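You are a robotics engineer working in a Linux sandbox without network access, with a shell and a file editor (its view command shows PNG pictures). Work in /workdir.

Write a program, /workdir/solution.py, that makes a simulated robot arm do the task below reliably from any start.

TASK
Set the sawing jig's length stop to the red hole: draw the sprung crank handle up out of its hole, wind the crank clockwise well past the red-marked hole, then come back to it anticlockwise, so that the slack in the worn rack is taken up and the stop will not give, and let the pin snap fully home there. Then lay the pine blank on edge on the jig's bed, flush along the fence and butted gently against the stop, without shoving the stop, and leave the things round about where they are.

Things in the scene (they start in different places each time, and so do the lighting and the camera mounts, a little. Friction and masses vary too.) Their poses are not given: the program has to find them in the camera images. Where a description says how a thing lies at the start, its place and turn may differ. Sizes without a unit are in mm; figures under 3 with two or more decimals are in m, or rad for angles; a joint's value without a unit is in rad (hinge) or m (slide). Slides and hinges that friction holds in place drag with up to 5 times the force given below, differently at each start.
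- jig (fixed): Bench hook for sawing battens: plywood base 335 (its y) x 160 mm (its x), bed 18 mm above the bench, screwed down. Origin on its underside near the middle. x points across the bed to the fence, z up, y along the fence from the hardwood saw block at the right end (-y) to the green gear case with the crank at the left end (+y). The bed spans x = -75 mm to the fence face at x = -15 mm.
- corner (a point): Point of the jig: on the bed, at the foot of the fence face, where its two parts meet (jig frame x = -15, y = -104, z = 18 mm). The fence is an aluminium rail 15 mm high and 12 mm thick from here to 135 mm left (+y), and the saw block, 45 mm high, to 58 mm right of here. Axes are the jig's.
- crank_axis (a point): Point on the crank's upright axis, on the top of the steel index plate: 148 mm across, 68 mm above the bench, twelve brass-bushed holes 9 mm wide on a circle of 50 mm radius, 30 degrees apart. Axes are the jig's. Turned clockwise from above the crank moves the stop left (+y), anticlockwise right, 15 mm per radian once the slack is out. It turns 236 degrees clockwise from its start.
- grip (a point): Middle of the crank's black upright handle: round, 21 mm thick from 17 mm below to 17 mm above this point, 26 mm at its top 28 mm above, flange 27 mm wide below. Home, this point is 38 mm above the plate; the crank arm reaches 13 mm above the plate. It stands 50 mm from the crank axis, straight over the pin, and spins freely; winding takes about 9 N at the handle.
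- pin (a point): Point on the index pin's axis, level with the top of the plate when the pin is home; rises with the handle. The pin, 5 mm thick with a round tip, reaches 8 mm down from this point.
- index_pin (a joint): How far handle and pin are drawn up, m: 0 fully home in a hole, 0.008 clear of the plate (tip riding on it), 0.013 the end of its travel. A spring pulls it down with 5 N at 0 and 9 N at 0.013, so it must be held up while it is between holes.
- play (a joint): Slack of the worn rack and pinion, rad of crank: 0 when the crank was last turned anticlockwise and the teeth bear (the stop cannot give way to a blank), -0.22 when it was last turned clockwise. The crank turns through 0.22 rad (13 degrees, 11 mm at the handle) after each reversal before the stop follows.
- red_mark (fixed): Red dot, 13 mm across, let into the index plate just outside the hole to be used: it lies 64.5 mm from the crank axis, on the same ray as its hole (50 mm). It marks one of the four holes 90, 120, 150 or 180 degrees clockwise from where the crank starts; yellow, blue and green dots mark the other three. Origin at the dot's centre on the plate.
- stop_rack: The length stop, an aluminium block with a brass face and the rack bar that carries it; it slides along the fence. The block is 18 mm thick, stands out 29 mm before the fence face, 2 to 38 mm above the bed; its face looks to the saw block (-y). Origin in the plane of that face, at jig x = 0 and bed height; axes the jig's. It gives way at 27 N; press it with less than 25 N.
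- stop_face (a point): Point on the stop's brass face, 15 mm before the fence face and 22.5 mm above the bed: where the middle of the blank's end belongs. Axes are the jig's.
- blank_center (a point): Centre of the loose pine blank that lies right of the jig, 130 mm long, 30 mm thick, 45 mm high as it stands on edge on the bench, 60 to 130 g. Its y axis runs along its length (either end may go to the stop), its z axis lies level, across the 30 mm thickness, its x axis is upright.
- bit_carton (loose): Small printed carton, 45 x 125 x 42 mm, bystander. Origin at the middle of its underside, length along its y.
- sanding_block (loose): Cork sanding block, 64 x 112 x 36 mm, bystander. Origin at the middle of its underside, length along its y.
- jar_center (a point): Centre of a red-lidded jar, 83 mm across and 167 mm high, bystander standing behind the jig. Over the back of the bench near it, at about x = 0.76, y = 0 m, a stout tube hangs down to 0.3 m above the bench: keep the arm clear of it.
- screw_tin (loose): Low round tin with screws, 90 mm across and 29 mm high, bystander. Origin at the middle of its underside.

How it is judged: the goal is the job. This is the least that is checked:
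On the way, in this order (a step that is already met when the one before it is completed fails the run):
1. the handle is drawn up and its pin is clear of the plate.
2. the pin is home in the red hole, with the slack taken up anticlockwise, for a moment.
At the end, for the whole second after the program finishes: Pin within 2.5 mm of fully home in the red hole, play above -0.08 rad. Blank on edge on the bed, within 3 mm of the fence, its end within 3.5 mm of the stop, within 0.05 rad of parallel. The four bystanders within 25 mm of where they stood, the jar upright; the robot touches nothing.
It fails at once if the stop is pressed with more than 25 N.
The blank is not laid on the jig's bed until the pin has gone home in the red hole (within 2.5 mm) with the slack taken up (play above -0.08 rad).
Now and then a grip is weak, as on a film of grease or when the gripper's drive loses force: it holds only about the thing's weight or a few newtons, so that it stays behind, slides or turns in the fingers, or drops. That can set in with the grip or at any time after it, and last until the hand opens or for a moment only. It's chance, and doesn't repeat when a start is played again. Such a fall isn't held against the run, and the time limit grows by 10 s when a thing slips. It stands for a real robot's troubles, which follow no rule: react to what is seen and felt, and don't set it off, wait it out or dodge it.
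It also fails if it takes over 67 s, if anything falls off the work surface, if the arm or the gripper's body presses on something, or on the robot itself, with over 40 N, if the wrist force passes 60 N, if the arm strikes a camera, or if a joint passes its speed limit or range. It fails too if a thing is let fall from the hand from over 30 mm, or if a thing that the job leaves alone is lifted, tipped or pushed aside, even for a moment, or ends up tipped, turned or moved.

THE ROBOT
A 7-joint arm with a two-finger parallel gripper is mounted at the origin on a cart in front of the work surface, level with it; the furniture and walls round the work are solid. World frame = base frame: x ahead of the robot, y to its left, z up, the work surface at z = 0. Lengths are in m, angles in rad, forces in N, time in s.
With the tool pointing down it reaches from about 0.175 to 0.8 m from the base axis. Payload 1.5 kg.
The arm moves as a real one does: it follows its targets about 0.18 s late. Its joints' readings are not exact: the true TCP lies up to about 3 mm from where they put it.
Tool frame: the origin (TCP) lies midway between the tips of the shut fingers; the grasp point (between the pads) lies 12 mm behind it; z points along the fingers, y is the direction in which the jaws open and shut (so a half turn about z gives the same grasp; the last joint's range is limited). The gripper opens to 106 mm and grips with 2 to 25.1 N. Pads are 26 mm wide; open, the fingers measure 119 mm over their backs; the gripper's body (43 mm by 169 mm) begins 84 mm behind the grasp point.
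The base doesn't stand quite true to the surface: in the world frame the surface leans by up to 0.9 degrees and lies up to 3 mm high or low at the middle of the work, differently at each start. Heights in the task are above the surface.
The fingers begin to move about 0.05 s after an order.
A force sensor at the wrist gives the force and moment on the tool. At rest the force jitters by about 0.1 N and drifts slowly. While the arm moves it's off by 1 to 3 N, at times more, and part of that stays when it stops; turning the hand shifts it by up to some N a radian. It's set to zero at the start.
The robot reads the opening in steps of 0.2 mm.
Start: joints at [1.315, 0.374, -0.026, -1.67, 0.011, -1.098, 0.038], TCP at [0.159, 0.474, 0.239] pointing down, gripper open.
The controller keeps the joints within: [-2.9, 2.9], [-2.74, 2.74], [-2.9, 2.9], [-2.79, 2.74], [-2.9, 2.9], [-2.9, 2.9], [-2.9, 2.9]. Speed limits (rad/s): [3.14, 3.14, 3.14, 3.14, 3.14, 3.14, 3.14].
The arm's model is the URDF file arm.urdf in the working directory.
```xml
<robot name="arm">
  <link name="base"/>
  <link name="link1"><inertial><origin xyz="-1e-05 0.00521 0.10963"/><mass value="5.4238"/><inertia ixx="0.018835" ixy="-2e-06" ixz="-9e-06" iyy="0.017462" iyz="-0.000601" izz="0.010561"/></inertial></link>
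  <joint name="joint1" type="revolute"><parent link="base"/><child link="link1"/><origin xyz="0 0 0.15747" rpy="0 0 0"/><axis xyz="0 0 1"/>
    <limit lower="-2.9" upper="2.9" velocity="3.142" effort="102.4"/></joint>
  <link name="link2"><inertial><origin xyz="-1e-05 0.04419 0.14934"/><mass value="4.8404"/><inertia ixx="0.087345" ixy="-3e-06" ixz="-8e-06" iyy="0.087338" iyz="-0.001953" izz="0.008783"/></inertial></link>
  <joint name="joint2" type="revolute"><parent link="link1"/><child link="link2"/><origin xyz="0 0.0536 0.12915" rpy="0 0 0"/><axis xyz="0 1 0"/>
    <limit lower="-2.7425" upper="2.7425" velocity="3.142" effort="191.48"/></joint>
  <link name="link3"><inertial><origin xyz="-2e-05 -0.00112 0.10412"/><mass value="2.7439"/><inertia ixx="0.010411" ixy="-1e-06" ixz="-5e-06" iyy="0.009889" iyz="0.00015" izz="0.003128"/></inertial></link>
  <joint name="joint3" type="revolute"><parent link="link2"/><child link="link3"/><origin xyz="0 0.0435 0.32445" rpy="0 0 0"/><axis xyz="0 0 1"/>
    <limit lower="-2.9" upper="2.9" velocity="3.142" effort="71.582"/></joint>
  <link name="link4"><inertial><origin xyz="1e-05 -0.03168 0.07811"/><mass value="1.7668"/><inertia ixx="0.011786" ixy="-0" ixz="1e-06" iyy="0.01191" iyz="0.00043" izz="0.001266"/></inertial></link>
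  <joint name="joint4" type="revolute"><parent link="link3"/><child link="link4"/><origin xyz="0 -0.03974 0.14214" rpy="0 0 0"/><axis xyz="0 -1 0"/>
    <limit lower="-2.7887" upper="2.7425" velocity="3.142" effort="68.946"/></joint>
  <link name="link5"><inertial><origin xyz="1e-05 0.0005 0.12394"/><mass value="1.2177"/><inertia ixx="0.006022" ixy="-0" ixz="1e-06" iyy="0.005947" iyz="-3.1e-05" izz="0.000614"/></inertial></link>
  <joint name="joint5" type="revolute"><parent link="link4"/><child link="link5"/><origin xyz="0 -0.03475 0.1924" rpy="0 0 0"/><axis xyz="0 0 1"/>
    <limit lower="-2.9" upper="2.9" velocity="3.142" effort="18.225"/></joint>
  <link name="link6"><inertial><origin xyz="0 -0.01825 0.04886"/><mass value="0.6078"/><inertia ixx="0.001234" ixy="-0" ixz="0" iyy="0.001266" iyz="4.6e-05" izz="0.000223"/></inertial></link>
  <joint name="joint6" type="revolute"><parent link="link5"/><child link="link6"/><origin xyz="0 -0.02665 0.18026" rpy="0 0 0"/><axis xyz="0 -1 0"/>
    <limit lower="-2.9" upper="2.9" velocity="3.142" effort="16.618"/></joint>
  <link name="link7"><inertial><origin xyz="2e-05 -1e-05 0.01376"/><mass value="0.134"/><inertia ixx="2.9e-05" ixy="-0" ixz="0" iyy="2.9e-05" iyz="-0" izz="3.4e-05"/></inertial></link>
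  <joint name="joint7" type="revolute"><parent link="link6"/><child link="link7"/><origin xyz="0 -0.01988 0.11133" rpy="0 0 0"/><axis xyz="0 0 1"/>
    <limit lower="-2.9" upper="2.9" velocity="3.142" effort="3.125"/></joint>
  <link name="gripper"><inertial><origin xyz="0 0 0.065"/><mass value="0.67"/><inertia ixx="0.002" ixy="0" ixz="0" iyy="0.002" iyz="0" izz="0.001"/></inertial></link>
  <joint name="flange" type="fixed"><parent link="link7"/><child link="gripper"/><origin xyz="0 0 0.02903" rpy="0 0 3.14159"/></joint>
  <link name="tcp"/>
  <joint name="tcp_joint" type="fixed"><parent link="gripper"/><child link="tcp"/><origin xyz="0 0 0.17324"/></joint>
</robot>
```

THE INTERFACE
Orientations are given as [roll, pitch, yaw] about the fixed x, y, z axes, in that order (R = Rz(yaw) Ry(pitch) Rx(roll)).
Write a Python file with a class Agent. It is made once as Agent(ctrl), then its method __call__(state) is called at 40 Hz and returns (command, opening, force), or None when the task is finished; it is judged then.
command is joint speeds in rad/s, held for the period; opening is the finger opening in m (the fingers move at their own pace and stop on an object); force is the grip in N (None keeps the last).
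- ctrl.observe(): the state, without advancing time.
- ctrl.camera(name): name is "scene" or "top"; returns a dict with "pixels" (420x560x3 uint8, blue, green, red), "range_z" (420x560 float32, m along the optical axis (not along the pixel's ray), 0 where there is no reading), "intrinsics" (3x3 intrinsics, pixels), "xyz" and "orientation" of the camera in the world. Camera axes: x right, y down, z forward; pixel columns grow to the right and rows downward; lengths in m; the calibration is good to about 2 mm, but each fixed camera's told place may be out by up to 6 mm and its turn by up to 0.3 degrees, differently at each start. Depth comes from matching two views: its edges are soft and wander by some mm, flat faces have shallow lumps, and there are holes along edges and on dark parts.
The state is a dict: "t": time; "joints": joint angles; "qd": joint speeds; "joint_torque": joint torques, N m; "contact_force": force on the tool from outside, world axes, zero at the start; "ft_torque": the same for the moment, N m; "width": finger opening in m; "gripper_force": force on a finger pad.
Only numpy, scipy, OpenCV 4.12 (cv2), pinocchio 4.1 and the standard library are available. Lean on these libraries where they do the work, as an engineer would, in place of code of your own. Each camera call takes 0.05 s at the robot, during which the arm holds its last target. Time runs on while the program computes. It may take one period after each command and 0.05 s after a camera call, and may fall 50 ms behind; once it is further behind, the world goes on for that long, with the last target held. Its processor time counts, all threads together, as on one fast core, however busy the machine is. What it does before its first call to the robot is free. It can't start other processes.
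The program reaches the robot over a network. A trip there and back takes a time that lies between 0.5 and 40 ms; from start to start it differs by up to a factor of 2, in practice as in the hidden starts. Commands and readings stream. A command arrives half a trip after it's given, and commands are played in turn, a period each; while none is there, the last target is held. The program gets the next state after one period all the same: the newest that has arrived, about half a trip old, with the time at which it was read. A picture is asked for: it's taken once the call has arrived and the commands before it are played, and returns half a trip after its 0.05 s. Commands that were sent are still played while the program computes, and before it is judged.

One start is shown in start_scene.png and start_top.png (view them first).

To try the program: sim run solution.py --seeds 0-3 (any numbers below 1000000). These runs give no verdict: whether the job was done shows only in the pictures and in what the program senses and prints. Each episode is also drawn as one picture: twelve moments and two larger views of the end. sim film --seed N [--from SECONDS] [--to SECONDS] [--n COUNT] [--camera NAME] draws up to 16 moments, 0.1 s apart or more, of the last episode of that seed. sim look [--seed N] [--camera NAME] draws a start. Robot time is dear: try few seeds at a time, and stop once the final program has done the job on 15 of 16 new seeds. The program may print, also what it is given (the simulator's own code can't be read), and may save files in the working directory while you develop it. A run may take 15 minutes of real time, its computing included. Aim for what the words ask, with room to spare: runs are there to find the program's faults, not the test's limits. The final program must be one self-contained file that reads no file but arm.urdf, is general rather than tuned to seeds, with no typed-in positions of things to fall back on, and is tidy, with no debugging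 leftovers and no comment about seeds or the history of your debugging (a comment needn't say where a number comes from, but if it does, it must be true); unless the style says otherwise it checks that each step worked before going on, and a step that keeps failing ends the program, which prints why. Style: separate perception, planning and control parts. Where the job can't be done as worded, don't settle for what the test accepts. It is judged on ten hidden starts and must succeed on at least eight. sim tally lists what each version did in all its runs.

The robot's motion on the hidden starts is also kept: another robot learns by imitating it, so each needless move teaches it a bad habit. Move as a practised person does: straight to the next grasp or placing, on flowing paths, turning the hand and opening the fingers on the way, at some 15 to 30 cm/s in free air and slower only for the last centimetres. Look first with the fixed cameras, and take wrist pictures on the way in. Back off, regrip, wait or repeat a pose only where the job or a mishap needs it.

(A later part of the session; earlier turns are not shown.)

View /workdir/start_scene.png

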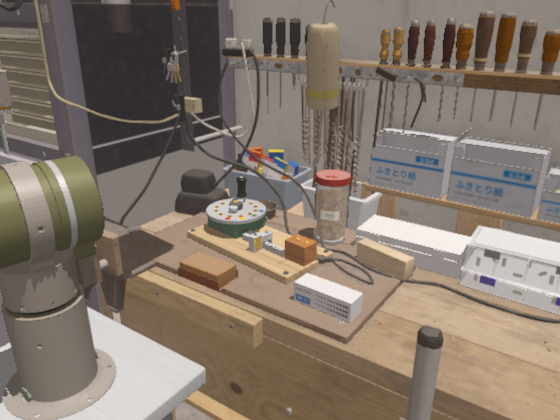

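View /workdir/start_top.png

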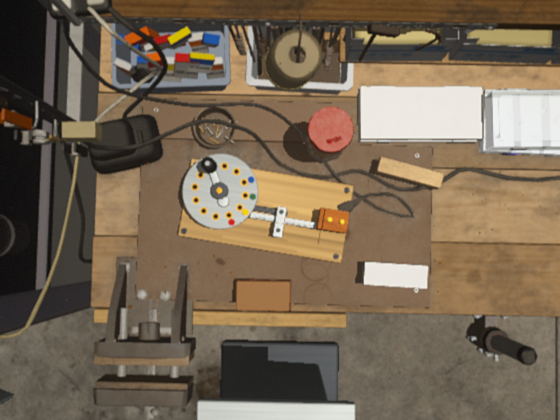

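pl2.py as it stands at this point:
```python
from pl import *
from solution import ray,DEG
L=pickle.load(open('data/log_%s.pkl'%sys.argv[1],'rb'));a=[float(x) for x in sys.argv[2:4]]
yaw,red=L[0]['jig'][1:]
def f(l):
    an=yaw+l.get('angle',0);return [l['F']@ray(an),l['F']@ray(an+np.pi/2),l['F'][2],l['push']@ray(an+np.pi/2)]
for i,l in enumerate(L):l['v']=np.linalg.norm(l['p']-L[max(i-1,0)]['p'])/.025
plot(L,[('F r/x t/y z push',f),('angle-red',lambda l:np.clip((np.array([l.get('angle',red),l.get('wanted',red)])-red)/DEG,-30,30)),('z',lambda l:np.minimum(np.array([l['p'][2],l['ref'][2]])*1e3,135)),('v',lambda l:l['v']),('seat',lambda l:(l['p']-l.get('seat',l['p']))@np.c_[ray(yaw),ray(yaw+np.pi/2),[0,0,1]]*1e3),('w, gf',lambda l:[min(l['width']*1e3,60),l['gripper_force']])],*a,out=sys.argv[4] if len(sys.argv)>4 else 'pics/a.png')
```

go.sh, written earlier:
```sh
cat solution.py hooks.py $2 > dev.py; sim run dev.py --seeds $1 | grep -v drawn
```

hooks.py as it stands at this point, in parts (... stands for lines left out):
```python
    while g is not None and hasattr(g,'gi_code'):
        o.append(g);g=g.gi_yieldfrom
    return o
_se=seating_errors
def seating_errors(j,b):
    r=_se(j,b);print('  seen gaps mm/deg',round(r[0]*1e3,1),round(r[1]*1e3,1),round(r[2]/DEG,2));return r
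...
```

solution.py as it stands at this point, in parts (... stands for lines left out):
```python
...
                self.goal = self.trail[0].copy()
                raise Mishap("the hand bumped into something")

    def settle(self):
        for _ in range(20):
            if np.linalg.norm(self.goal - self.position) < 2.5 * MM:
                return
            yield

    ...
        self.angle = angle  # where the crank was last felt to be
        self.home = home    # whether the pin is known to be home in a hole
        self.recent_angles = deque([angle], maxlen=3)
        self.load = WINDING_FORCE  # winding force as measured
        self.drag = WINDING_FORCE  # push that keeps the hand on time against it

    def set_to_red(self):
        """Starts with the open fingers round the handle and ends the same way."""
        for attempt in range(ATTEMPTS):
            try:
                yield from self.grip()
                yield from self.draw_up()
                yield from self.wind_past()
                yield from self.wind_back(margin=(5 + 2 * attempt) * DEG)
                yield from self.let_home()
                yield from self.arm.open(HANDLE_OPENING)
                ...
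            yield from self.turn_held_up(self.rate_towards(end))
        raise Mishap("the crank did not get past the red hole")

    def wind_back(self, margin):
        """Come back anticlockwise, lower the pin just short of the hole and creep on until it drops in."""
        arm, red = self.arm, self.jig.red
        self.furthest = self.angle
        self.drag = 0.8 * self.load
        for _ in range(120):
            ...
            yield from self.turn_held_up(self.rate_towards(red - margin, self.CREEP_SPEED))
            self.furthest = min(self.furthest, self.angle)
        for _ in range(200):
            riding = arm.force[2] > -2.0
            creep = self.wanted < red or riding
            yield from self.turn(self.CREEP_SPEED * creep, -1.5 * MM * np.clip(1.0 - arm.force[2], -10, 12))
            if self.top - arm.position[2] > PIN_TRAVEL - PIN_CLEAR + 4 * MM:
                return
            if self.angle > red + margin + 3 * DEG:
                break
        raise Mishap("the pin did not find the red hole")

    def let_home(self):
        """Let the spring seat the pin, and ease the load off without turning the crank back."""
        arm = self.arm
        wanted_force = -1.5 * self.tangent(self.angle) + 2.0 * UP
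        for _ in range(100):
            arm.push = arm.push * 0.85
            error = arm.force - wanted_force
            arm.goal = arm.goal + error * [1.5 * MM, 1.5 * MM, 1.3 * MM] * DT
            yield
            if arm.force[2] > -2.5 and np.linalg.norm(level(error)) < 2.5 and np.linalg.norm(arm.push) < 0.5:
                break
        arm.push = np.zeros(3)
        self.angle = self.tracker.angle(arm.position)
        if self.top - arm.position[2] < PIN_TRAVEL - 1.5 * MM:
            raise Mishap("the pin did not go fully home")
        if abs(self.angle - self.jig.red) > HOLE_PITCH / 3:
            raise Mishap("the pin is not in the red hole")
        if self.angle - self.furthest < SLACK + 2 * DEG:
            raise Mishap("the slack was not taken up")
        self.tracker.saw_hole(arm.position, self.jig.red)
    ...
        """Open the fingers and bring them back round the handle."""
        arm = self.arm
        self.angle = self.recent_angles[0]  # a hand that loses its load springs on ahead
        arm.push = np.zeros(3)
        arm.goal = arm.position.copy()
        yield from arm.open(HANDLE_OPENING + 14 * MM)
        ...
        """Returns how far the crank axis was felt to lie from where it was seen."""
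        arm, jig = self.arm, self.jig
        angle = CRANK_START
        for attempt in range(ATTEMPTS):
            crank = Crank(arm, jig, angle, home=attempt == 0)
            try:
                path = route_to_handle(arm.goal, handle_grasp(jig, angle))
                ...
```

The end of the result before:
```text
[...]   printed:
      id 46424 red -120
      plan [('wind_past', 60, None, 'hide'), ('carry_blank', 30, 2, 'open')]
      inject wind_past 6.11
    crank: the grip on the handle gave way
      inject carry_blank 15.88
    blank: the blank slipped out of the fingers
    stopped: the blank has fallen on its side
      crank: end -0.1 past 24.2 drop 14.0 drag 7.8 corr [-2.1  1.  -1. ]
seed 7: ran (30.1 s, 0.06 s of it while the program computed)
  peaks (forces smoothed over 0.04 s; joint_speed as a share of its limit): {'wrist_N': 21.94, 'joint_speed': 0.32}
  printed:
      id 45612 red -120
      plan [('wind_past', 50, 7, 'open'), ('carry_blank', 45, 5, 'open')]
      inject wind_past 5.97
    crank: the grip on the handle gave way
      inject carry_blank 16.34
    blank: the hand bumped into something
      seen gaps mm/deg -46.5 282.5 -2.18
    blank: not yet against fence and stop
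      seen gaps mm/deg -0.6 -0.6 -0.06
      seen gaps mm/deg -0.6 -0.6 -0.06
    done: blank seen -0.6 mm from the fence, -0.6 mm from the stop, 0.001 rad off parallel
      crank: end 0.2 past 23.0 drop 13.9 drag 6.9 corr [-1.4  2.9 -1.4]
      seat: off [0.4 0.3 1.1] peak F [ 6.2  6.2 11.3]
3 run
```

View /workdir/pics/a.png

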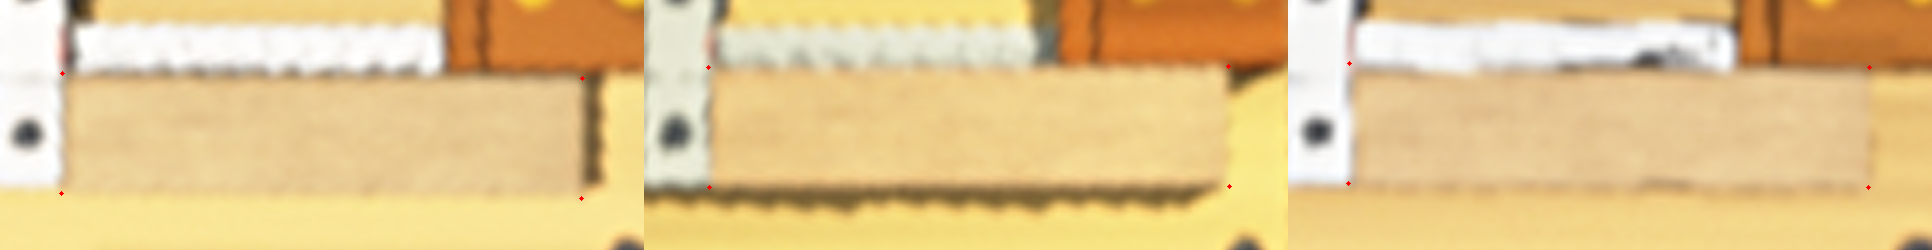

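```bash
cd /workdir; python3 pl2.py 44161 6 20 pics/a.png; python3 pl2.py 45612 14 24 pics/b.png
```

View /workdir/pics/a.png

View /workdir/pics/b.png

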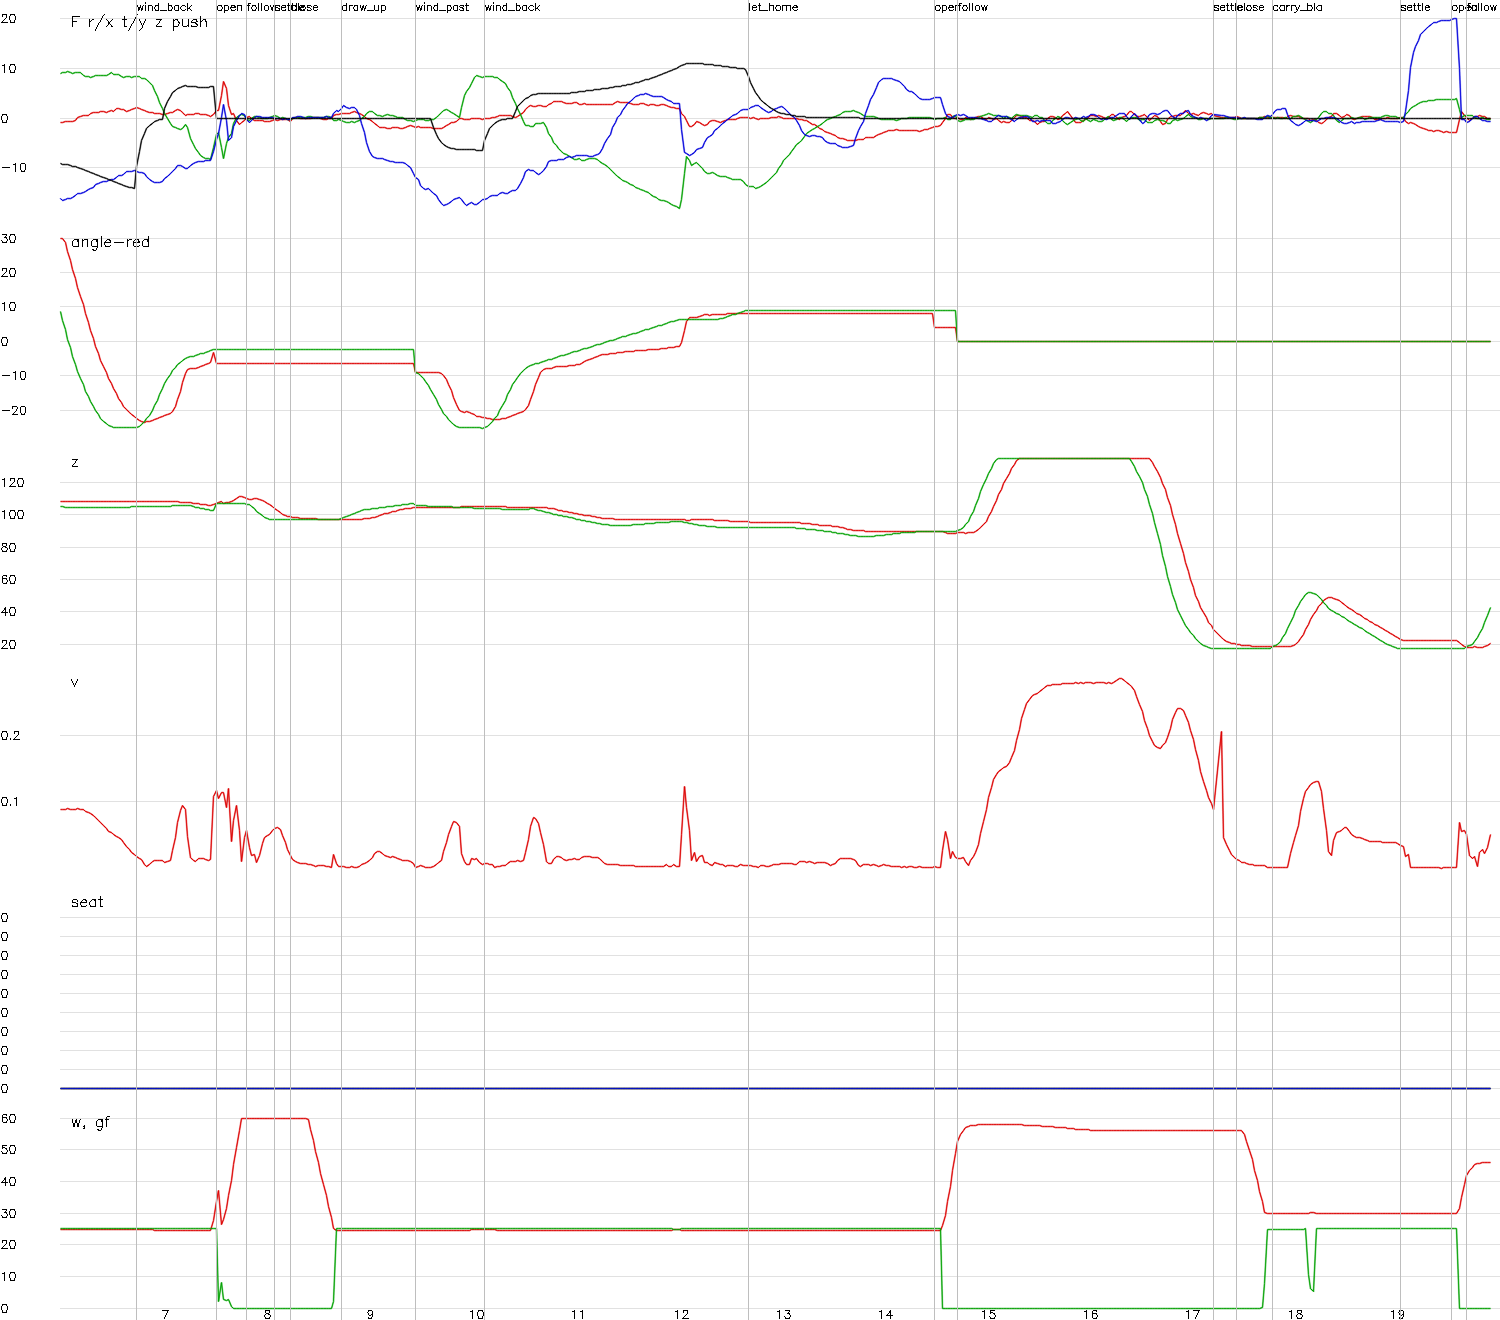

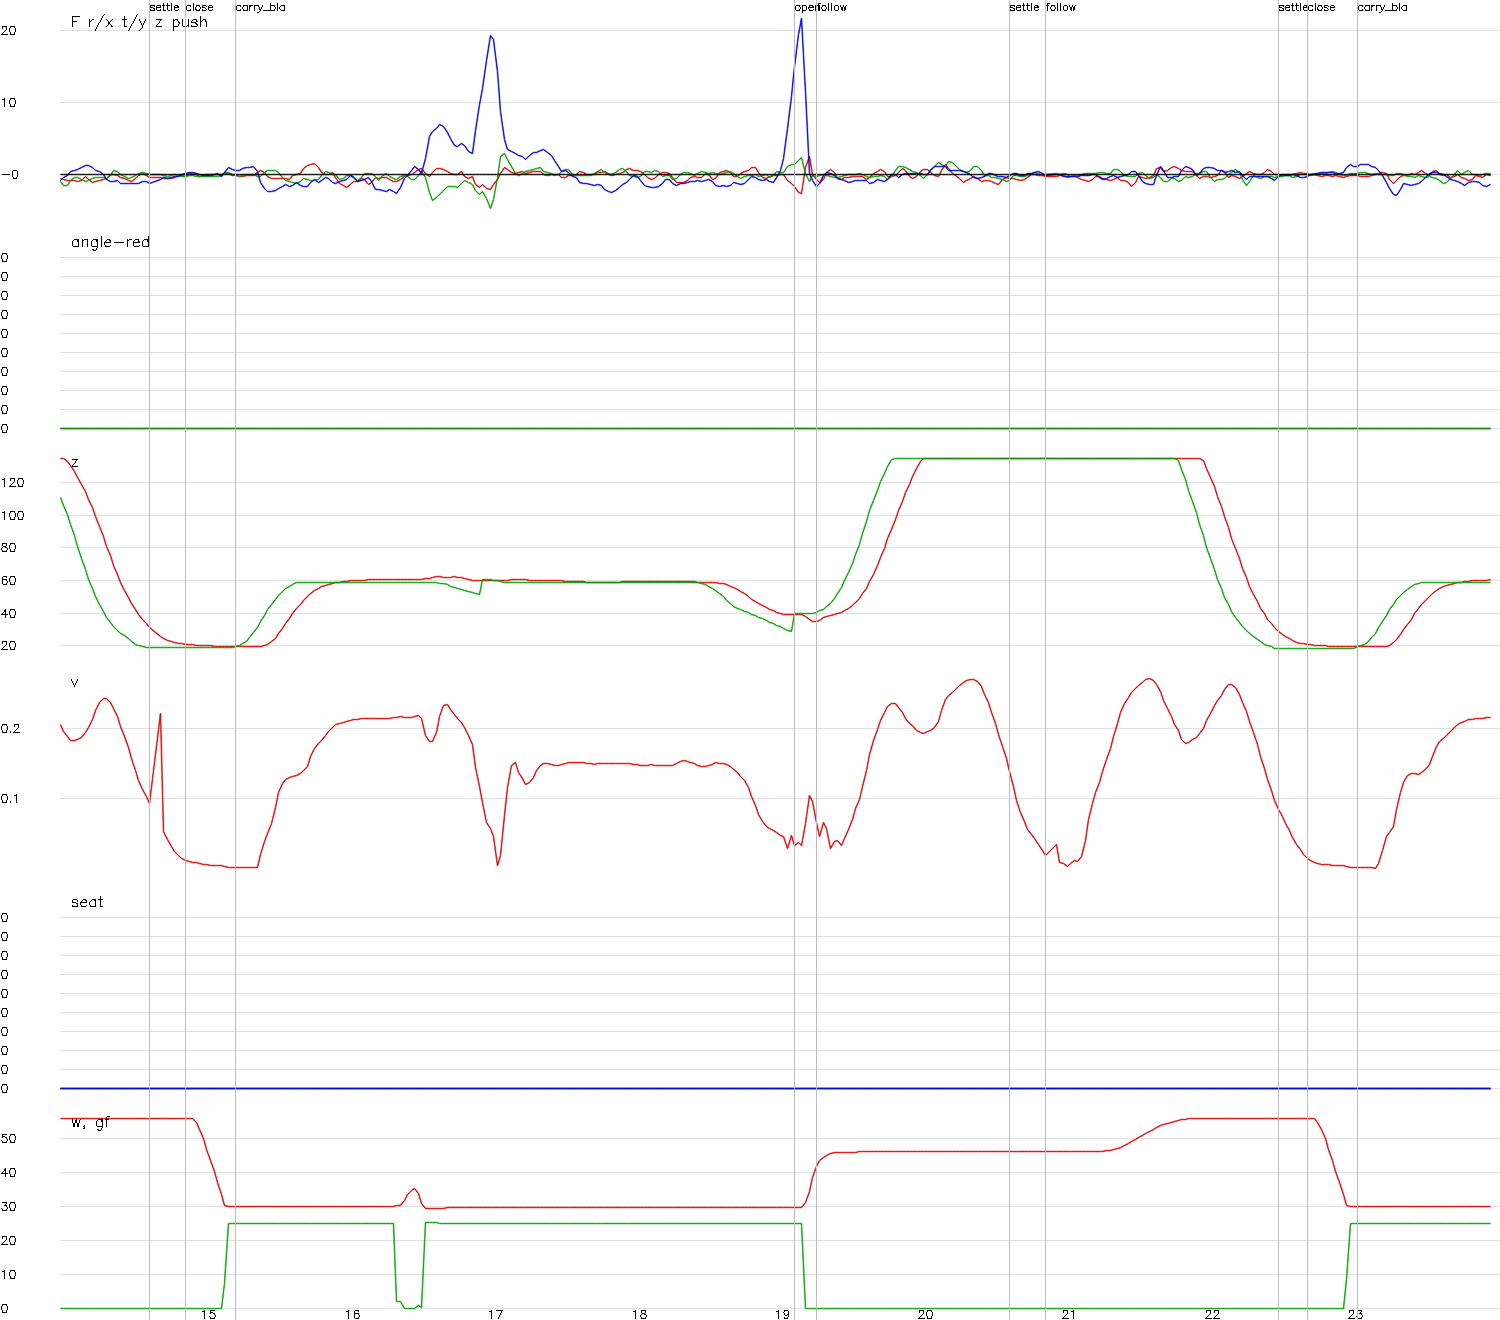

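```bash
cd /workdir; python3 - <<'E'
s=open('solution.py').read()
def R(a,b,n=1):
    global s
    assert s.count(a)>=1,a
    s=s.replace(a,b)
R('''        for attempt in range(ATTEMPTS):
            try:
                yield from self.grip()''','''        for _ in range(ATTEMPTS):
            try:
                yield from self.grip()''')
R("self.wind_back(margin=(5 + 2 * attempt) * DEG)","self.wind_back()")
R("def wind_back(self, margin):","def wind_back(self):")
R("arm, red = self.arm, self.jig.red\n","arm, red, margin = self.arm, self.jig.red, self.margin\n")
R('''        self.load = WINDING_FORCE''','''        self.margin = 5.5 * DEG    # how far short of the red hole the pin starts down
        self.load = WINDING_FORCE''')
R('''            if self.angle > red + margin + 3 * DEG:
                break
''','''            if self.angle > red + margin + 5 * DEG:
                break
        self.margin += 5 * DEG
''')
R("riding = arm.force[2] > -2.0","riding = arm.force[2] > -3.0")
R("-1.5 * MM * np.clip(1.0 - arm.force[2], -10, 12))","1.6 * MM * np.clip(arm.force[2], -10, 10))")
R("wanted_force = -1.5 * self.tangent(self.angle) + 2.0 * UP","wanted_force = -3.0 * self.tangent(self.angle) + 2.0 * UP\n        reached = self.angle")
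R('''            arm.goal = arm.goal + error * [1.5 * MM, 1.5 * MM, 1.3 * MM] * DT
            yield
''','''            arm.goal = arm.goal + (error + arm.push) * [1.0 * MM, 1.0 * MM, 1.3 * MM] * DT
            yield
            self.angle = self.tracker.angle(arm.position)
            reached = max(reached, self.angle)
''')
R('''        arm.push = np.zeros(3)
        self.angle = self.tracker.angle(arm.position)
        if self.top''','''        arm.push = np.zeros(3)
        if self.top''')
R("if self.angle - self.furthest < SLACK + 2 * DEG:","if self.angle - self.furthest < SLACK + 2 * DEG or reached - self.angle > 3.5 * DEG:")
R('''            if np.linalg.norm(self.goal - self.position) < 2.5 * MM:
''','''            if np.linalg.norm(self.goal - self.position) < 2.5 * MM or np.linalg.norm(self.force) > 8:
''')
R('''    def settle(self):
''','''    def settle(self):
        """Let the hand catch up with its goal, unless something is in the way."""
''')
open('solution.py','w').write(s)
E
sed -i 's/^_se=seating_errors/_se=None/; /^def seating_errors(j,b)/,+1d' hooks.py; bash go.sh 10-11; sed -n '395,$p' solution.py; awk 'length>120' solution.py
```

```text
seed 10: ran (19.33 s)
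  peaks (forces smoothed over 0.04 s; joint_speed as a share of its limit): {'wrist_N': 18.9, 'joint_speed': 0.39}
  printed:
      id 46839 red -90
    done: blank seen -1.1 mm from the fence, -0.5 mm from the stop, 0.008 rad off parallel
      crank: end 0.0 past 22.7 drop 13.7 drag 7.1 corr [-3.8 -2.  -4.6]
      seat: off [-0.9 -0.6 -0.8] peak F [ 5.4  6.5 10.8]
seed 11: ran (19.33 s, 0.05 s of it while the program computed)
  peaks (forces smoothed over 0.04 s; joint_speed as a share of its limit): {'wrist_N': 21.42, 'joint_speed': 0.32}
  printed:
      id 43400 red -120
    done: blank seen -0.6 mm from the fence, 0.5 mm from the stop, 0.003 rad off parallel
      crank: end 0.5 past 24.3 drop 14.0 drag 6.1 corr [5.3 4.2 4.4]
      seat: off [ 1.6 -1.2  0.6] peak F [ 6.2  6.6 10.7]
2 run
    best = edges[np.abs(normals).argmax(1), rows, columns].sum(1).argmax()
    return blank.moved(x[best, 0], y[best, 0], turn[best, 0])


def fit_outline(view, blank):
    """Fit the rim to the points at which the top face's colour is half gone."""
    points, normals = blank_rim()
    reach = np.arange(-4.5, 3.1, 0.25) * MM
    profiles = view.colour_at(blank.top + (points[:, None] + reach[:, None] * normals[:, None]) @ blank.axes[:, :2].T)
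    change = np.linalg.norm(profiles - profiles[:, :3].mean(1, keepdims=True), axis=-1)
    offsets = reach[(change > 0.5 * change.max(1, keepdims=True)).argmax(1)]
    lever = points[:, 0] * normals[:, 1] - points[:, 1] * normals[:, 0]
    terms = np.c_[normals, lever, np.ones(len(points))]  # the last term takes up blur
    return blank.moved(*robust_fit(terms, offsets, 0.7 * MM)[:3])


def seating_errors(jig, blank):
    """Gap to the fence, gap to the stop, and skew."""
    x, y = jig.local(blank.top)
    return (FENCE_X - x - BLANK_THICKNESS / 2, jig.stop_y - y - BLANK_LENGTH / 2,
            wrap(blank.yaw - jig.yaw, np.pi))


def is_seated(jig, blank):
    fence, stop, skew = np.abs(seating_errors(jig, blank))
    return fence < 2.4 * MM and stop < 2.7 * MM and skew < 0.035 and blank.slope == 0.0


class CrankTracker:
    """Kalman filter for the crank axis and for how far off-centre the handle lies along the pads."""

    def __init__(self, jig):
        self.yaw = jig.yaw
        self.state = np.r_[jig.axis[:2], 0.0]
        self.covariance = np.eye(3) * (5 * MM) ** 2
        self.along_pads = ray(jig.yaw + np.pi / 2)

    @property
    def axis(self):
        return np.r_[self.state[:2], 0.0]

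    def hand_at(self, angle, radius=HOLE_RADIUS):
        return self.axis + radius * ray(self.yaw + angle) - self.state[2] * self.along_pads

    def crank_arm(self, hand):
        return level(hand) + self.state[2] * self.along_pads - self.axis

    def angle(self, hand):
        """Crank angle from the jig's x axis, unwrapped over the crank's range."""
        x, y, _ = self.crank_arm(hand)
        middle = CRANK_START - 118 * DEG
        return middle + wrap(np.arctan2(y, x) - self.yaw - middle)

    def new_grip(self):
        self.state[2] = 0.0
        self.covariance[2, :] = self.covariance[:, 2] = 0.0
        self.covariance[2, 2] = (5 * MM) ** 2

    def saw_hole(self, hand, angle):
        target = HOLE_RADIUS * ray(self.yaw + angle)
        for direction in np.eye(3)[:2]:
            self._update_along(direction, (target - self.crank_arm(hand)) @ direction, 1.5 * MM)

    def saw_motion(self, hand, force, twist):
        """The handle stays on its circle, and a push on a pad twists the hand by its offset."""
        self.covariance[2, 2] += (0.03 * MM) ** 2
        arm = self.crank_arm(hand)
        radius = np.linalg.norm(arm)
        self._update_along(arm / radius, HOLE_RADIUS - radius, 1.5 * MM)
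        lever = np.cross(self.along_pads, force)[2]
        self._update(np.array([0.0, 0.0, lever]), twist - lever * self.state[2], 0.04)

    def _update_along(self, direction, error, sigma):
        self._update(np.r_[-direction[:2], direction @ self.along_pads], error, sigma)

    def _update(self, row, error, sigma):
        spread = self.covariance @ row
        gain = spread / (row @ spread + sigma ** 2)
        self.state += gain * error
        self.covariance -= np.outer(gain, spread)


# --------------------------------------------------------------------------
# Planning
# --------------------------------------------------------------------------

FREE_SPEED = 0.28
NEAR_SPEED = 0.07
ACCELERATION = 0.8
CARRY_BLEND = 40 * MM
OVERSHOOT = 2 * SLACK      # how far the crank is wound past the red hole
BLANK_GRIP_DEPTH = 22 * MM  # finger tips below the blank's top: they must pass over the fence
HANDLE_OPENING = 58 * MM
BLANK_OPENING = 56 * MM
RELEASE_OPENING = 46 * MM


def hand_rotation(yaw, slope=0.0):
    """Hand pointing down with its jaws opening along the heading yaw."""
    return Rotation.from_euler("xz", [slope, yaw]).as_matrix() @ np.array([[0, 1, 0], [1, 0, 0], [0, 0, -1.0]])


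def footprint(yaw, half_across, half_along):
    """Level offsets that fill a rectangle."""
    across, along = np.meshgrid(np.linspace(-half_across, half_across, 9),
                                np.linspace(-half_along, half_along, 25))
    return np.outer(across, ray(yaw)) + np.outer(along, ray(yaw + np.pi / 2))


def body_footprint(yaw):
    return footprint(yaw, HAND_RADIUS + 10 * MM, HAND_THICKNESS / 2 + 10 * MM)


def rounded(points, blend):
    """The polyline with its corners rounded off (one blend distance, or one each), sampled every 2 mm."""
    points = np.asarray(points)
    legs = np.diff(points, axis=0)
    blends = np.r_[0.0, np.broadcast_to(blend, len(points) - 2), 0.0]
    wanted = blends[:-1] + blends[1:]
    steps = legs / np.maximum(np.linalg.norm(legs, axis=1), wanted)[:, None].clip(1e-9)
    steps[[0, -1]] *= 0.85  # keeps the two ends straight
    u = np.linspace(0, 1, 60)[:, None]
    pieces = [points[:1]]
    for i in range(1, len(points) - 1):
        before, after = points[i] - blends[i] * steps[i - 1], points[i] + blends[i] * steps[i]
        pieces.append((1 - u) ** 2 * before + 2 * u * (1 - u) * points[i] + u ** 2 * after)
    curve = np.vstack(pieces + [points[-1:]])
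    arc = np.r_[0.0, np.cumsum(np.linalg.norm(np.diff(curve, axis=0), axis=1))]
    samples = np.linspace(0, arc[-1], max(int(arc[-1] / (2 * MM)), 10))
    return np.column_stack([np.interp(samples, arc, column) for column in curve.T])


def timed(path, speed, end_speed, end_length):
    """Positions for each control period along a path, and the share of it covered."""
    step = max(np.linalg.norm(np.diff(path, axis=0), axis=1).mean(), 1e-6)
    arc = np.arange(len(path)) * step
    curvature = np.linalg.norm(np.gradient(np.gradient(path, step, axis=0), step, axis=0), axis=1)
    limit = np.minimum(speed, np.sqrt(ACCELERATION / (curvature + 1e-6)))
    limit = np.where(arc > arc[-1] - end_length, np.minimum(limit, end_speed), limit)
    limit[[0, -1]] = 0.0
    speeds = np.sqrt((limit ** 2 + 2 * ACCELERATION * np.abs(arc[:, None] - arc)).min(1))
    times = np.r_[0.0, np.cumsum(2 * step / (speeds[1:] + speeds[:-1]))]
    ticks = np.arange(DT, times[-1] + DT, DT)
    return (np.column_stack([np.interp(ticks, times, column) for column in path.T]),
            np.interp(ticks, times, arc / arc[-1]))


def handle_grasp(jig, angle):
    return jig.hole(angle) + (GRIP_HEIGHT - PAD_BEHIND_TCP) * UP


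def route_to_handle(start, grasp):
    """Sideways first and then forward: the arm starts beside tall furniture."""
    beside = [start[0], grasp[1], start[2]]
    return rounded([start, beside, grasp + 75 * MM * UP, grasp], blend=[0.35, 0.055])


def route_to_blank(jig, start, grasp, jar):
    """Up, across above the crank handle on the robot's side of the jar, and down."""
    height = max(start[2], jig.axis[2] + KNOB_HEIGHT + 15 * MM)
    points = [start, level(start) + height * UP, level(grasp) + height * UP, grasp]
    leg = level(grasp - start)
    share = level(jar - start) @ leg / (leg @ leg + 1e-9)
    nearest = level(start) + share * leg
    keep_out = HAND_RADIUS + JAR_RADIUS + 40 * MM
    if 0 < share < 1 and np.linalg.norm(nearest - jar) < keep_out:
        aside = np.cross(UP, leg) / np.linalg.norm(leg)
        points.insert(2, jar - np.sign(aside @ jar) * keep_out * aside + height * UP)
    return rounded(points, blend=60 * MM)


def blank_grasp(jig, blank, obstacles):
    """Finger-tip position, and its offset from the blank's middle towards the left end.

    As near the middle as lets the hand clear its surroundings now and the saw block later.
    """
    middle_y = jig.stop_y - BLANK_LENGTH / 2
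    least = SAW_BLOCK_Y[1] + PAD_WIDTH / 2 + 17 * MM - middle_y
    offsets = np.arange(least, 36 * MM, 2 * MM)
    fingers = footprint(blank.yaw, BLANK_OPENING / 2 + 8 * MM, PAD_WIDTH / 2 + 2 * MM)
    body = body_footprint(blank.yaw)
    for offset in sorted(offsets, key=abs):
        grasp = blank.top + blank.axes @ [0.0, offset, -BLANK_GRIP_DEPTH]
        if max(obstacles.at(grasp + fingers).max(), obstacles.at(grasp + body).max() - BODY_BEHIND_TCP) < grasp[2]:
            return grasp, offset
    raise Failure("there is no room for the hand at the blank")


def seat_position(jig, offset):
    """Finger-tip position with the blank on the bed, against fence and stop."""
    return jig.world(FENCE_X - BLANK_THICKNESS / 2, jig.stop_y - BLANK_LENGTH / 2 + offset,
                     BED_HEIGHT + BLANK_HEIGHT - BLANK_GRIP_DEPTH)


def route_to_seat(jig, start, yaw, offset, obstacles):
    """Carry the blank to just short of its seat, over the saw block or round it, short and low."""
    seat = seat_position(jig, offset)
    hover = seat + jig.axes @ [-6 * MM, -7 * MM, 6 * MM]
    if np.linalg.norm(start - seat) < 12 * MM:
        return rounded([start, start + 5 * MM * UP, hover], blend=5 * MM)
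    front = seat + jig.axes @ [-24 * MM, -10 * MM, 0.0]
    entry = jig.world(jig.local(front)[0], SAW_BLOCK_Y[0] - BLANK_LENGTH / 2 - 25 * MM + offset, 0.0)
    routes = []
    for track in ([start, front], [start, entry, front]):
        track = level(np.array(track))
        sweep = rounded(track, CARRY_BLEND)
        height = max(carry_height(jig, sweep[::3], yaw, offset, obstacles), start[2] + 8 * MM)
        cost = np.linalg.norm(np.diff(sweep, axis=0), axis=1).sum() + 2.5 * height
        routes.append((cost, [start, *(track + height * UP), hover]))
    return rounded(min(routes, key=lambda route: route[0])[1], CARRY_BLEND)


def carry_height(jig, sweep, yaw, offset, obstacles):
    """Finger-tip height at which the blank and the hand's body clear everything along a level track."""
    hang = BLANK_HEIGHT - BLANK_GRIP_DEPTH
    bench = jig.bench_z(sweep[-1])
    height = bench + BED_HEIGHT + hang
    for place, turn in zip(sweep, carry_turn(np.linspace(0, 1, len(sweep)))):
        heading = yaw + turn * (jig.yaw - yaw)
        middle = place - offset * ray(heading + np.pi / 2)
        blank = middle + footprint(heading, BLANK_THICKNESS / 2 + 8 * MM, BLANK_LENGTH / 2 + 6 * MM)
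        body = place + body_footprint(heading)
        height = max(height, obstacles.at(blank).max() + hang, obstacles.at(body).max() - BODY_BEHIND_TCP)
        if over_stop(jig, blank, jig.stop_y, 0.0).any():
            height = max(height, bench + STOP_HEIGHT + hang)
    return height + 14 * MM


def carry_turn(share):
    """How much of its turn the hand has made at a given share of a path."""
    return smoothstep((share - 0.08) / 0.55)


def route_out_of_view(start, spot):
    """Up and back towards the base, so that the top camera sees the spot."""
    back = level(spot) - 0.16 * ray(0.0) + 0.17 * UP
    back[0] = max(back[0], 0.26)
    return rounded([start, level(start) + max(0.15, start[2] + 30 * MM) * UP, back], blend=60 * MM)


# --------------------------------------------------------------------------
# Control.  Motions are generators that yield once per control period.
# --------------------------------------------------------------------------

class Arm:
    """Turns a wanted hand pose and push into joint speeds, and keeps the latest readings."""

    def __init__(self):
        self.model = pin.buildModelFromUrdf("arm.urdf")
        self.data = self.model.createData()
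        self.tcp = self.model.getFrameId("tcp")
        self.joints = START_JOINTS.copy()  # solution for the wanted pose
        self.target = START_JOINTS.copy()  # what the servos have been given
        self.goal, self.goal_rotation = self.forward(self.joints)
        self.push = np.zeros(3)
        self.opening = 0.106
        self.wrenches = deque(maxlen=6)
        self.trail = deque(maxlen=5)
        self.zero = np.zeros(6)

    def forward(self, joints):
        pin.framesForwardKinematics(self.model, self.data, joints)
        pose = self.data.oMf[self.tcp]
        return pose.translation.copy(), pose.rotation.copy()

    def sense(self, state):
        self.position, self.rotation = self.forward(np.asarray(state["joints"]))
        self.trail.append(self.position)
        self.velocity = (self.position - self.trail[0]) / (DT * max(len(self.trail) - 1, 1))
        self.wrenches.append(np.r_[state["contact_force"], state["ft_torque"]])
        wrench = np.mean(list(self.wrenches)[-2:], axis=0) - self.zero
        self.force = wrench[:3]
        self.twist = -wrench[3:] @ self.rotation[:, 2]
        self.width = state["width"]
        self.grip = state["gripper_force"]

    def tare(self):
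        self.zero = np.mean(self.wrenches, axis=0)

    def command(self):
        for _ in range(2):
            position, rotation = self.forward(self.joints)
            jacobian = pin.computeFrameJacobian(self.model, self.data, self.joints, self.tcp,
                                                pin.LOCAL_WORLD_ALIGNED)
            error = np.r_[self.goal - position, pin.log3(self.goal_rotation @ rotation.T)]
            elbow = np.zeros(7)
            elbow[2] = -0.02 * self.joints[2]
            step = elbow + np.linalg.pinv(jacobian) @ (error - jacobian @ elbow)
            self.joints = np.clip(self.joints + step, -JOINT_LIMITS, JOINT_LIMITS)
        # The servos are springs: a push is made by leading them by their deflection under it.
        wanted = self.joints + jacobian[:3].T @ self.push / JOINT_STIFFNESS
        speeds = (wanted - self.target) / DT
        speeds /= max(1.0, np.abs(speeds).max() / JOINT_SPEED)
        self.target = self.target + speeds * DT
        return speeds, self.opening, GRIP_FORCE

    def follow(self, path, rotation=None, opening=None, speed=FREE_SPEED, end_speed=NEAR_SPEED,
               end_length=12 * MM):
        """Run along a path, turning the hand and setting the fingers on the way."""
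        first_rotation, first_opening = self.goal_rotation, self.opening
        turn = np.zeros(3) if rotation is None else pin.log3(rotation @ first_rotation.T)
        for tick, (point, share) in enumerate(zip(*timed(path, speed, end_speed, end_length))):
            self.goal = point
            self.goal_rotation = pin.exp3(turn * carry_turn(share)) @ first_rotation
< truncated lines 320-370 >
....load = WINDING_FORCE  # winding force as measured
        self.drag = WINDING_FORCE  # push that keeps the hand on time against it

    def set_to_red(self):
        """Starts with the open fingers round the handle and ends the same way."""
        for _ in range(ATTEMPTS):
            try:
                yield from self.grip()
                yield from self.draw_up()
                yield from self.wind_past()
                yield from self.wind_back()
                yield from self.let_home()
                yield from self.arm.open(HANDLE_OPENING)
                return
            except Mishap as mishap:
                if self.arm.width < 18 * MM:
                    raise Mishap("the handle is not between the fingers") from mishap
                print(f"crank: {mishap}")
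                yield from self.let_go()
        raise Failure("the crank could not be set to the red hole")

    def grip(self):
        arm = self.arm
        yield from arm.close(18 * MM, 30 * MM)
        arm.goal = np.r_[arm.position[:2], arm.goal[2]]
        self.tracker.new_grip()
        if self.home:
            self.tracker.saw_hole(arm.position, self.angle)

    def draw_up(self):
        arm = self.arm
        start, first_goal = arm.position[2], arm.goal[2]
        expected = PIN_TRAVEL if self.home else PIN_TRAVEL - PIN_CLEAR
        self.home = False
        for _ in range(140):
            speed = 25 * MM if arm.goal[2] - first_goal < expected + MM else 8 * MM
            arm.goal = arm.goal + (speed * UP + 2 * MM * level(arm.force)) * DT
            yield
            lift, pull = arm.position[2] - start, -arm.force[2]
            if pull > self.PULL - 2 and lift > expected - 1.5 * MM:
                self.top = arm.position[2]
                self.begin_winding()
                return
            if lift > PIN_TRAVEL + 5 * MM or pull > 30:
                break
        raise Mishap("the handle did not come up")

    def begin_winding(self):
        self.angle = self.wanted = self.expected = self.tracker.angle(self.arm.position)
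        self.sent = deque([self.wanted], maxlen=round(SERVO_DELAY / DT) + 1)
        self.rate = self.drive = 0.0
        self.play = -SLACK / 2
        self.height = self.arm.goal[2] - 1.5 * MM  # the hand is still catching up
        self.radius = HOLE_RADIUS
        self.offset = level(self.arm.goal) - self.tracker.hand_at(self.wanted)

    def turn(self, rate, climb):
        """One period of winding at about this rate while the hand rises at speed climb."""
        arm, tracker = self.arm, self.tracker
        change = self.WIND_ACCELERATION * DT
        lag = (self.expected - self.angle) * HOLE_RADIUS
        rate *= np.clip(2 - lag * np.sign(rate) / (6 * MM), 0.0, 1.0)  # wait for a stiff crank
        self.rate += np.clip(rate - self.rate, -change, change)
        self.wanted += self.rate * DT
        self.sent.append(self.wanted)
        self.expected += (self.sent[0] - self.expected) * DT / SERVO_LAG

        # The rack loads the crank only while its teeth bear; learn that load from the hand's lag.
        self.play = np.clip(self.play + self.rate * DT, -SLACK, 0.0)
        bearing = float(self.play == 0.0) - float(self.play == -SLACK)
        self.drag = np.clip(self.drag + 2000 * bearing * lag * DT, 3.0, 42.0)
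        self.drive += (bearing * self.drag - self.drive) * DT / 0.08

        self.radius += 1.5 * MM * (arm.force @ ray(self.jig.yaw + self.angle)) * DT
        self.height += climb * DT
        self.offset *= 0.9
        arm.goal = tracker.hand_at(self.wanted, self.radius) + self.offset + self.height * UP
        arm.push = self.drive * self.tangent(self.wanted)
        yield
        if np.linalg.norm(arm.force) > 50 or abs(lag) > 25 * MM:
            raise Mishap("the crank jammed")
        if arm.grip < 0.5 * GRIP_FORCE or not 18 * MM < arm.width < 30 * MM:
            raise Mishap("the grip on the handle gave way")
        if np.linalg.norm(level(arm.velocity)) > 10 * MM:
            tracker.saw_motion(arm.position, arm.force, arm.twist)
            if bearing < 0:
                self.load += (arm.force @ self.tangent(self.angle) - self.load) * DT / 0.3
        self.angle = tracker.angle(arm.position)
        self.recent_angles.append(self.angle)

    def tangent(self, angle):
        """The anticlockwise direction at a crank angle."""
        return ray(self.jig.yaw + angle + np.pi / 2)

    def turn_held_up(self, rate):
        arm = self.arm
        yield from self.turn(rate, 0.9 * MM * (self.PULL + arm.force[2]))
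        if -arm.force[2] < 5.5 or arm.position[2] > self.top + 3 * MM:
            raise Mishap("the handle slipped down in the fingers")
        self.top += (arm.position[2] - self.top) * DT / 0.3

    def rate_towards(self, angle, arrival=0.0):
        """Fastest rate from which the crank can still slow to the arrival rate at this angle."""
        way = angle - self.wanted
        rate = np.sqrt(arrival ** 2 + 1.4 * self.WIND_ACCELERATION * abs(way))
        return np.sign(way) * min(self.WIND_SPEED, rate, arrival + abs(way) / (2 * DT))

    def wind_past(self):
        end = self.jig.red - OVERSHOOT
        for _ in range(320):
            if self.angle < end + 3 * DEG:
                return
            yield from self.turn_held_up(self.rate_towards(end))
        raise Mishap("the crank did not get past the red hole")

    def wind_back(self):
        """Come back anticlockwise, lower the pin just short of the hole and creep on until it drops in."""
        arm, red, margin = self.arm, self.jig.red, self.margin
        self.furthest = self.angle
        self.drag = 0.8 * self.load
        for _ in range(120):
            if self.wanted >= red - margin:
                break
            yield from self.turn_held_up(self.rate_towards(red - margin, self.CREEP_SPEED))
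            self.furthest = min(self.furthest, self.angle)
        for _ in range(200):
            riding = arm.force[2] > -3.0
            creep = self.wanted < red or riding
            yield from self.turn(self.CREEP_SPEED * creep, 1.6 * MM * np.clip(arm.force[2], -10, 10))
            if self.top - arm.position[2] > PIN_TRAVEL - PIN_CLEAR + 4 * MM:
                return
            if self.angle > red + margin + 5 * DEG:
                break
        self.margin += 5 * DEG
        raise Mishap("the pin did not find the red hole")

    def let_home(self):
        """Let the spring seat the pin, and ease the load off without turning the crank back."""
        arm = self.arm
        wanted_force = -3.0 * self.tangent(self.angle) + 2.0 * UP
        reached = self.angle
        for _ in range(100):
            arm.push = arm.push * 0.85
            error = arm.force - wanted_force
            arm.goal = arm.goal + (error + arm.push) * [1.0 * MM, 1.0 * MM, 1.3 * MM] * DT
            yield
            self.angle = self.tracker.angle(arm.position)
            reached = max(reached, self.angle)
            if arm.force[2] > -2.5 and np.linalg.norm(level(error)) < 2.5 and np.linalg.norm(arm.push) < 0.5:
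                break
        arm.push = np.zeros(3)
        if self.top - arm.position[2] < PIN_TRAVEL - 1.5 * MM:
            raise Mishap("the pin did not go fully home")
        if abs(self.angle - self.jig.red) > HOLE_PITCH / 3:
            raise Mishap("the pin is not in the red hole")
        if self.angle - self.furthest < SLACK + 2 * DEG or reached - self.angle > 3.5 * DEG:
            raise Mishap("the slack was not taken up")
        self.tracker.saw_hole(arm.position, self.jig.red)

    def let_go(self):
        """Open the fingers and bring them back round the handle."""
        arm = self.arm
        self.angle = self.recent_angles[0]  # a hand that loses its load springs on ahead
        arm.push = np.zeros(3)
        arm.goal = arm.position.copy()
        yield from arm.open(HANDLE_OPENING + 14 * MM)
        grasp = self.tracker.axis + HOLE_RADIUS * ray(self.jig.yaw + self.angle)
        grasp[2] = handle_grasp(self.jig, self.angle)[2] + 3 * MM
        yield from arm.follow(rounded([arm.goal, grasp], blend=0.0))
        yield from arm.settle()


def holds_blank(arm):
    return arm.width > BLANK_THICKNESS - 4 * MM


def carry_blank(arm, path, rotation):
    """Carry the blank along the path.  If that goes wrong with it still in hand, put it back."""
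    first_rotation = arm.goal_rotation
    try:
        for _ in arm.follow(path, rotation, speed=0.22, end_speed=0.05, end_length=16 * MM):
            if not holds_blank(arm):
                raise Mishap("the blank slipped out of the fingers")
            if arm.grip < 0.5 * GRIP_FORCE and np.linalg.norm(level(arm.position - path[0])) < 10 * MM:
                raise Mishap("the grip on the blank gave way")
            yield
    except Mishap:
        if holds_blank(arm) and np.linalg.norm(arm.position - path[-1]) > 20 * MM:
            reached = np.linalg.norm(path - arm.goal, axis=1).argmin()
            back = rounded([arm.goal, *path[reached::-5][1:], path[0]], blend=2 * MM)
            for _ in arm.follow(back, first_rotation, speed=0.15, end_speed=0.04, end_length=25 * MM):
                if not holds_blank(arm):
                    break
                yield
            yield from arm.settle()
        raise


def seat_blank(arm, jig, seat):
    """Feel for the fence and the stop just above the bed, then for the bed, and ease off."""
    towards = jig.axes * [1.0, 1.0, -1.0]  # columns: to the fence, to the stop, to the bed
    speeds = np.array([20, 20, 11]) * MM
    thresholds = np.array([2.5, 4.0, 4.5])
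    holds = np.array([3.0, 3.0, 3.0])
    gains = np.array([2.0, 2.0, 0.9]) * MM
    touched = np.zeros(3, bool)
    yield from arm.settle()
    for _ in range(200):
        press = -arm.force @ towards
        searching = np.array([True, True, touched[:2].all()])
        met = searching & ~touched & (press > thresholds)
        arm.goal = arm.goal - towards @ (met * speeds * SERVO_DELAY)
        touched |= met
        if touched.all():
            break
        give = np.minimum(gains * (holds - press), np.where(touched, np.inf, 0.0))
        arm.goal = arm.goal + towards @ np.where(searching & ~touched, speeds, give) * DT
        yield
        if not holds_blank(arm) or np.any((arm.position - seat) @ towards > 9 * MM):
            break
    for _ in range(10):
        arm.goal = arm.goal + towards @ (gains * (holds / 2 + arm.force @ towards)) * DT
        yield
    if not touched.all():
        raise Mishap("the blank did not meet fence, stop and bed where it should")


class Agent:
    def __init__(self, ctrl):
        self.ctrl = ctrl
        self.arm = Arm()
        self.job = self.run()

    def __call__(self, state):
        self.arm.sense(state)
        try:
            next(self.job)
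        except StopIteration:
            return None
        except (Failure, Mishap) as reason:
            print(f"stopped: {reason}")
            return None
        return self.arm.command()

    def run(self):
        shot = self.ctrl.camera("top")
        jig = locate_jig(View(shot))
        self.shift = camera_correction(jig, View(self.ctrl.camera("scene")))
        self.jig = jig.shifted(self.shift)
        view = View(shot, self.shift)
        if not handle_is_at(view, self.jig, CRANK_START):
            raise Failure("the crank handle is not in its starting hole")
        self.jar = locate_jar(view)
        blank = locate_blank(view, self.jig, bare_bench(view, self.jig))

        correction = yield from self.set_stop()
        self.shift = self.shift + correction
        self.jig = self.jig.shifted(correction)
        blank = replace(blank, top=blank.top + correction)
        self.obstacles = fixed_obstacles(View(shot, self.shift), self.jig, blank)
        blank = yield from self.lay_blank(blank)
        fence, stop, skew = seating_errors(self.jig, blank)
        print(f"done: blank seen {fence / MM:.1f} mm from the fence, {stop / MM:.1f} mm from the stop, "
              f"{abs(skew):.3f} rad off parallel")

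    def look(self):
        return View(self.ctrl.camera("top"), self.shift)

    def stand_back_and_look(self, spot):
        path = route_out_of_view(self.arm.goal, spot)
        yield from self.arm.follow(path, hand_rotation(self.jig.yaw), end_speed=FREE_SPEED)
        yield from self.arm.settle()
        return self.look()

    def set_stop(self):
        """Returns how far the crank axis was felt to lie from where it was seen."""
        arm, jig = self.arm, self.jig
        angle = CRANK_START
        for attempt in range(ATTEMPTS):
            crank = Crank(arm, jig, angle, home=attempt == 0)
            try:
                path = route_to_handle(arm.goal, handle_grasp(jig, angle))
                yield from arm.follow(path, hand_rotation(jig.yaw), HANDLE_OPENING)
                yield from arm.settle()
                yield from crank.set_to_red()
                return level(crank.tracker.axis - jig.axis)
            except Mishap as mishap:
                print(f"crank: {mishap}")
            arm.push = np.zeros(3)
            yield from arm.open(HANDLE_OPENING)
            angle = handle_angle((yield from self.stand_back_and_look(jig.axis)), jig)
        raise Failure("the crank handle could not be gripped")

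    def lay_blank(self, blank):
        """Returns the blank as seen in its seat."""
        arm, jig = self.arm, self.jig
        for attempt in range(ATTEMPTS):
            try:
                yield from self.move_blank(blank, check_crank=attempt == 0)
            except Mishap as mishap:
                print(f"blank: {mishap}")
            yield from arm.open(max(arm.opening, RELEASE_OPENING))
            view = yield from self.stand_back_and_look(arm.position)
            blank = locate_blank(view, jig, self.obstacles)
            if is_seated(jig, blank):
                return blank
            print("blank: not yet against fence and stop")
        raise Failure("the blank could not be laid against the stop")

    def move_blank(self, blank, check_crank):
        arm, jig = self.arm, self.jig
        if abs(blank.yaw - jig.yaw) > np.pi / 2:
            blank = Blank(blank.top, jig.yaw + wrap(blank.yaw - jig.yaw, np.pi), -blank.slope)
        grasp, offset = blank_grasp(jig, blank, self.obstacles)
        yield from arm.follow(route_to_blank(jig, arm.goal, grasp, self.jar),
                              hand_rotation(blank.yaw, blank.slope), BLANK_OPENING)
        if check_crank and not handle_is_at(self.look(), jig, jig.red):
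            raise Failure("the crank handle is not at the red hole")
        yield from arm.settle()
        yield from arm.close(BLANK_THICKNESS - 3 * MM, BLANK_THICKNESS + 4 * MM)
        path = route_to_seat(jig, arm.goal, blank.yaw, offset, self.obstacles)
        yield from carry_blank(arm, path, hand_rotation(jig.yaw))
        yield from seat_blank(arm, jig, seat_position(jig, offset))
```

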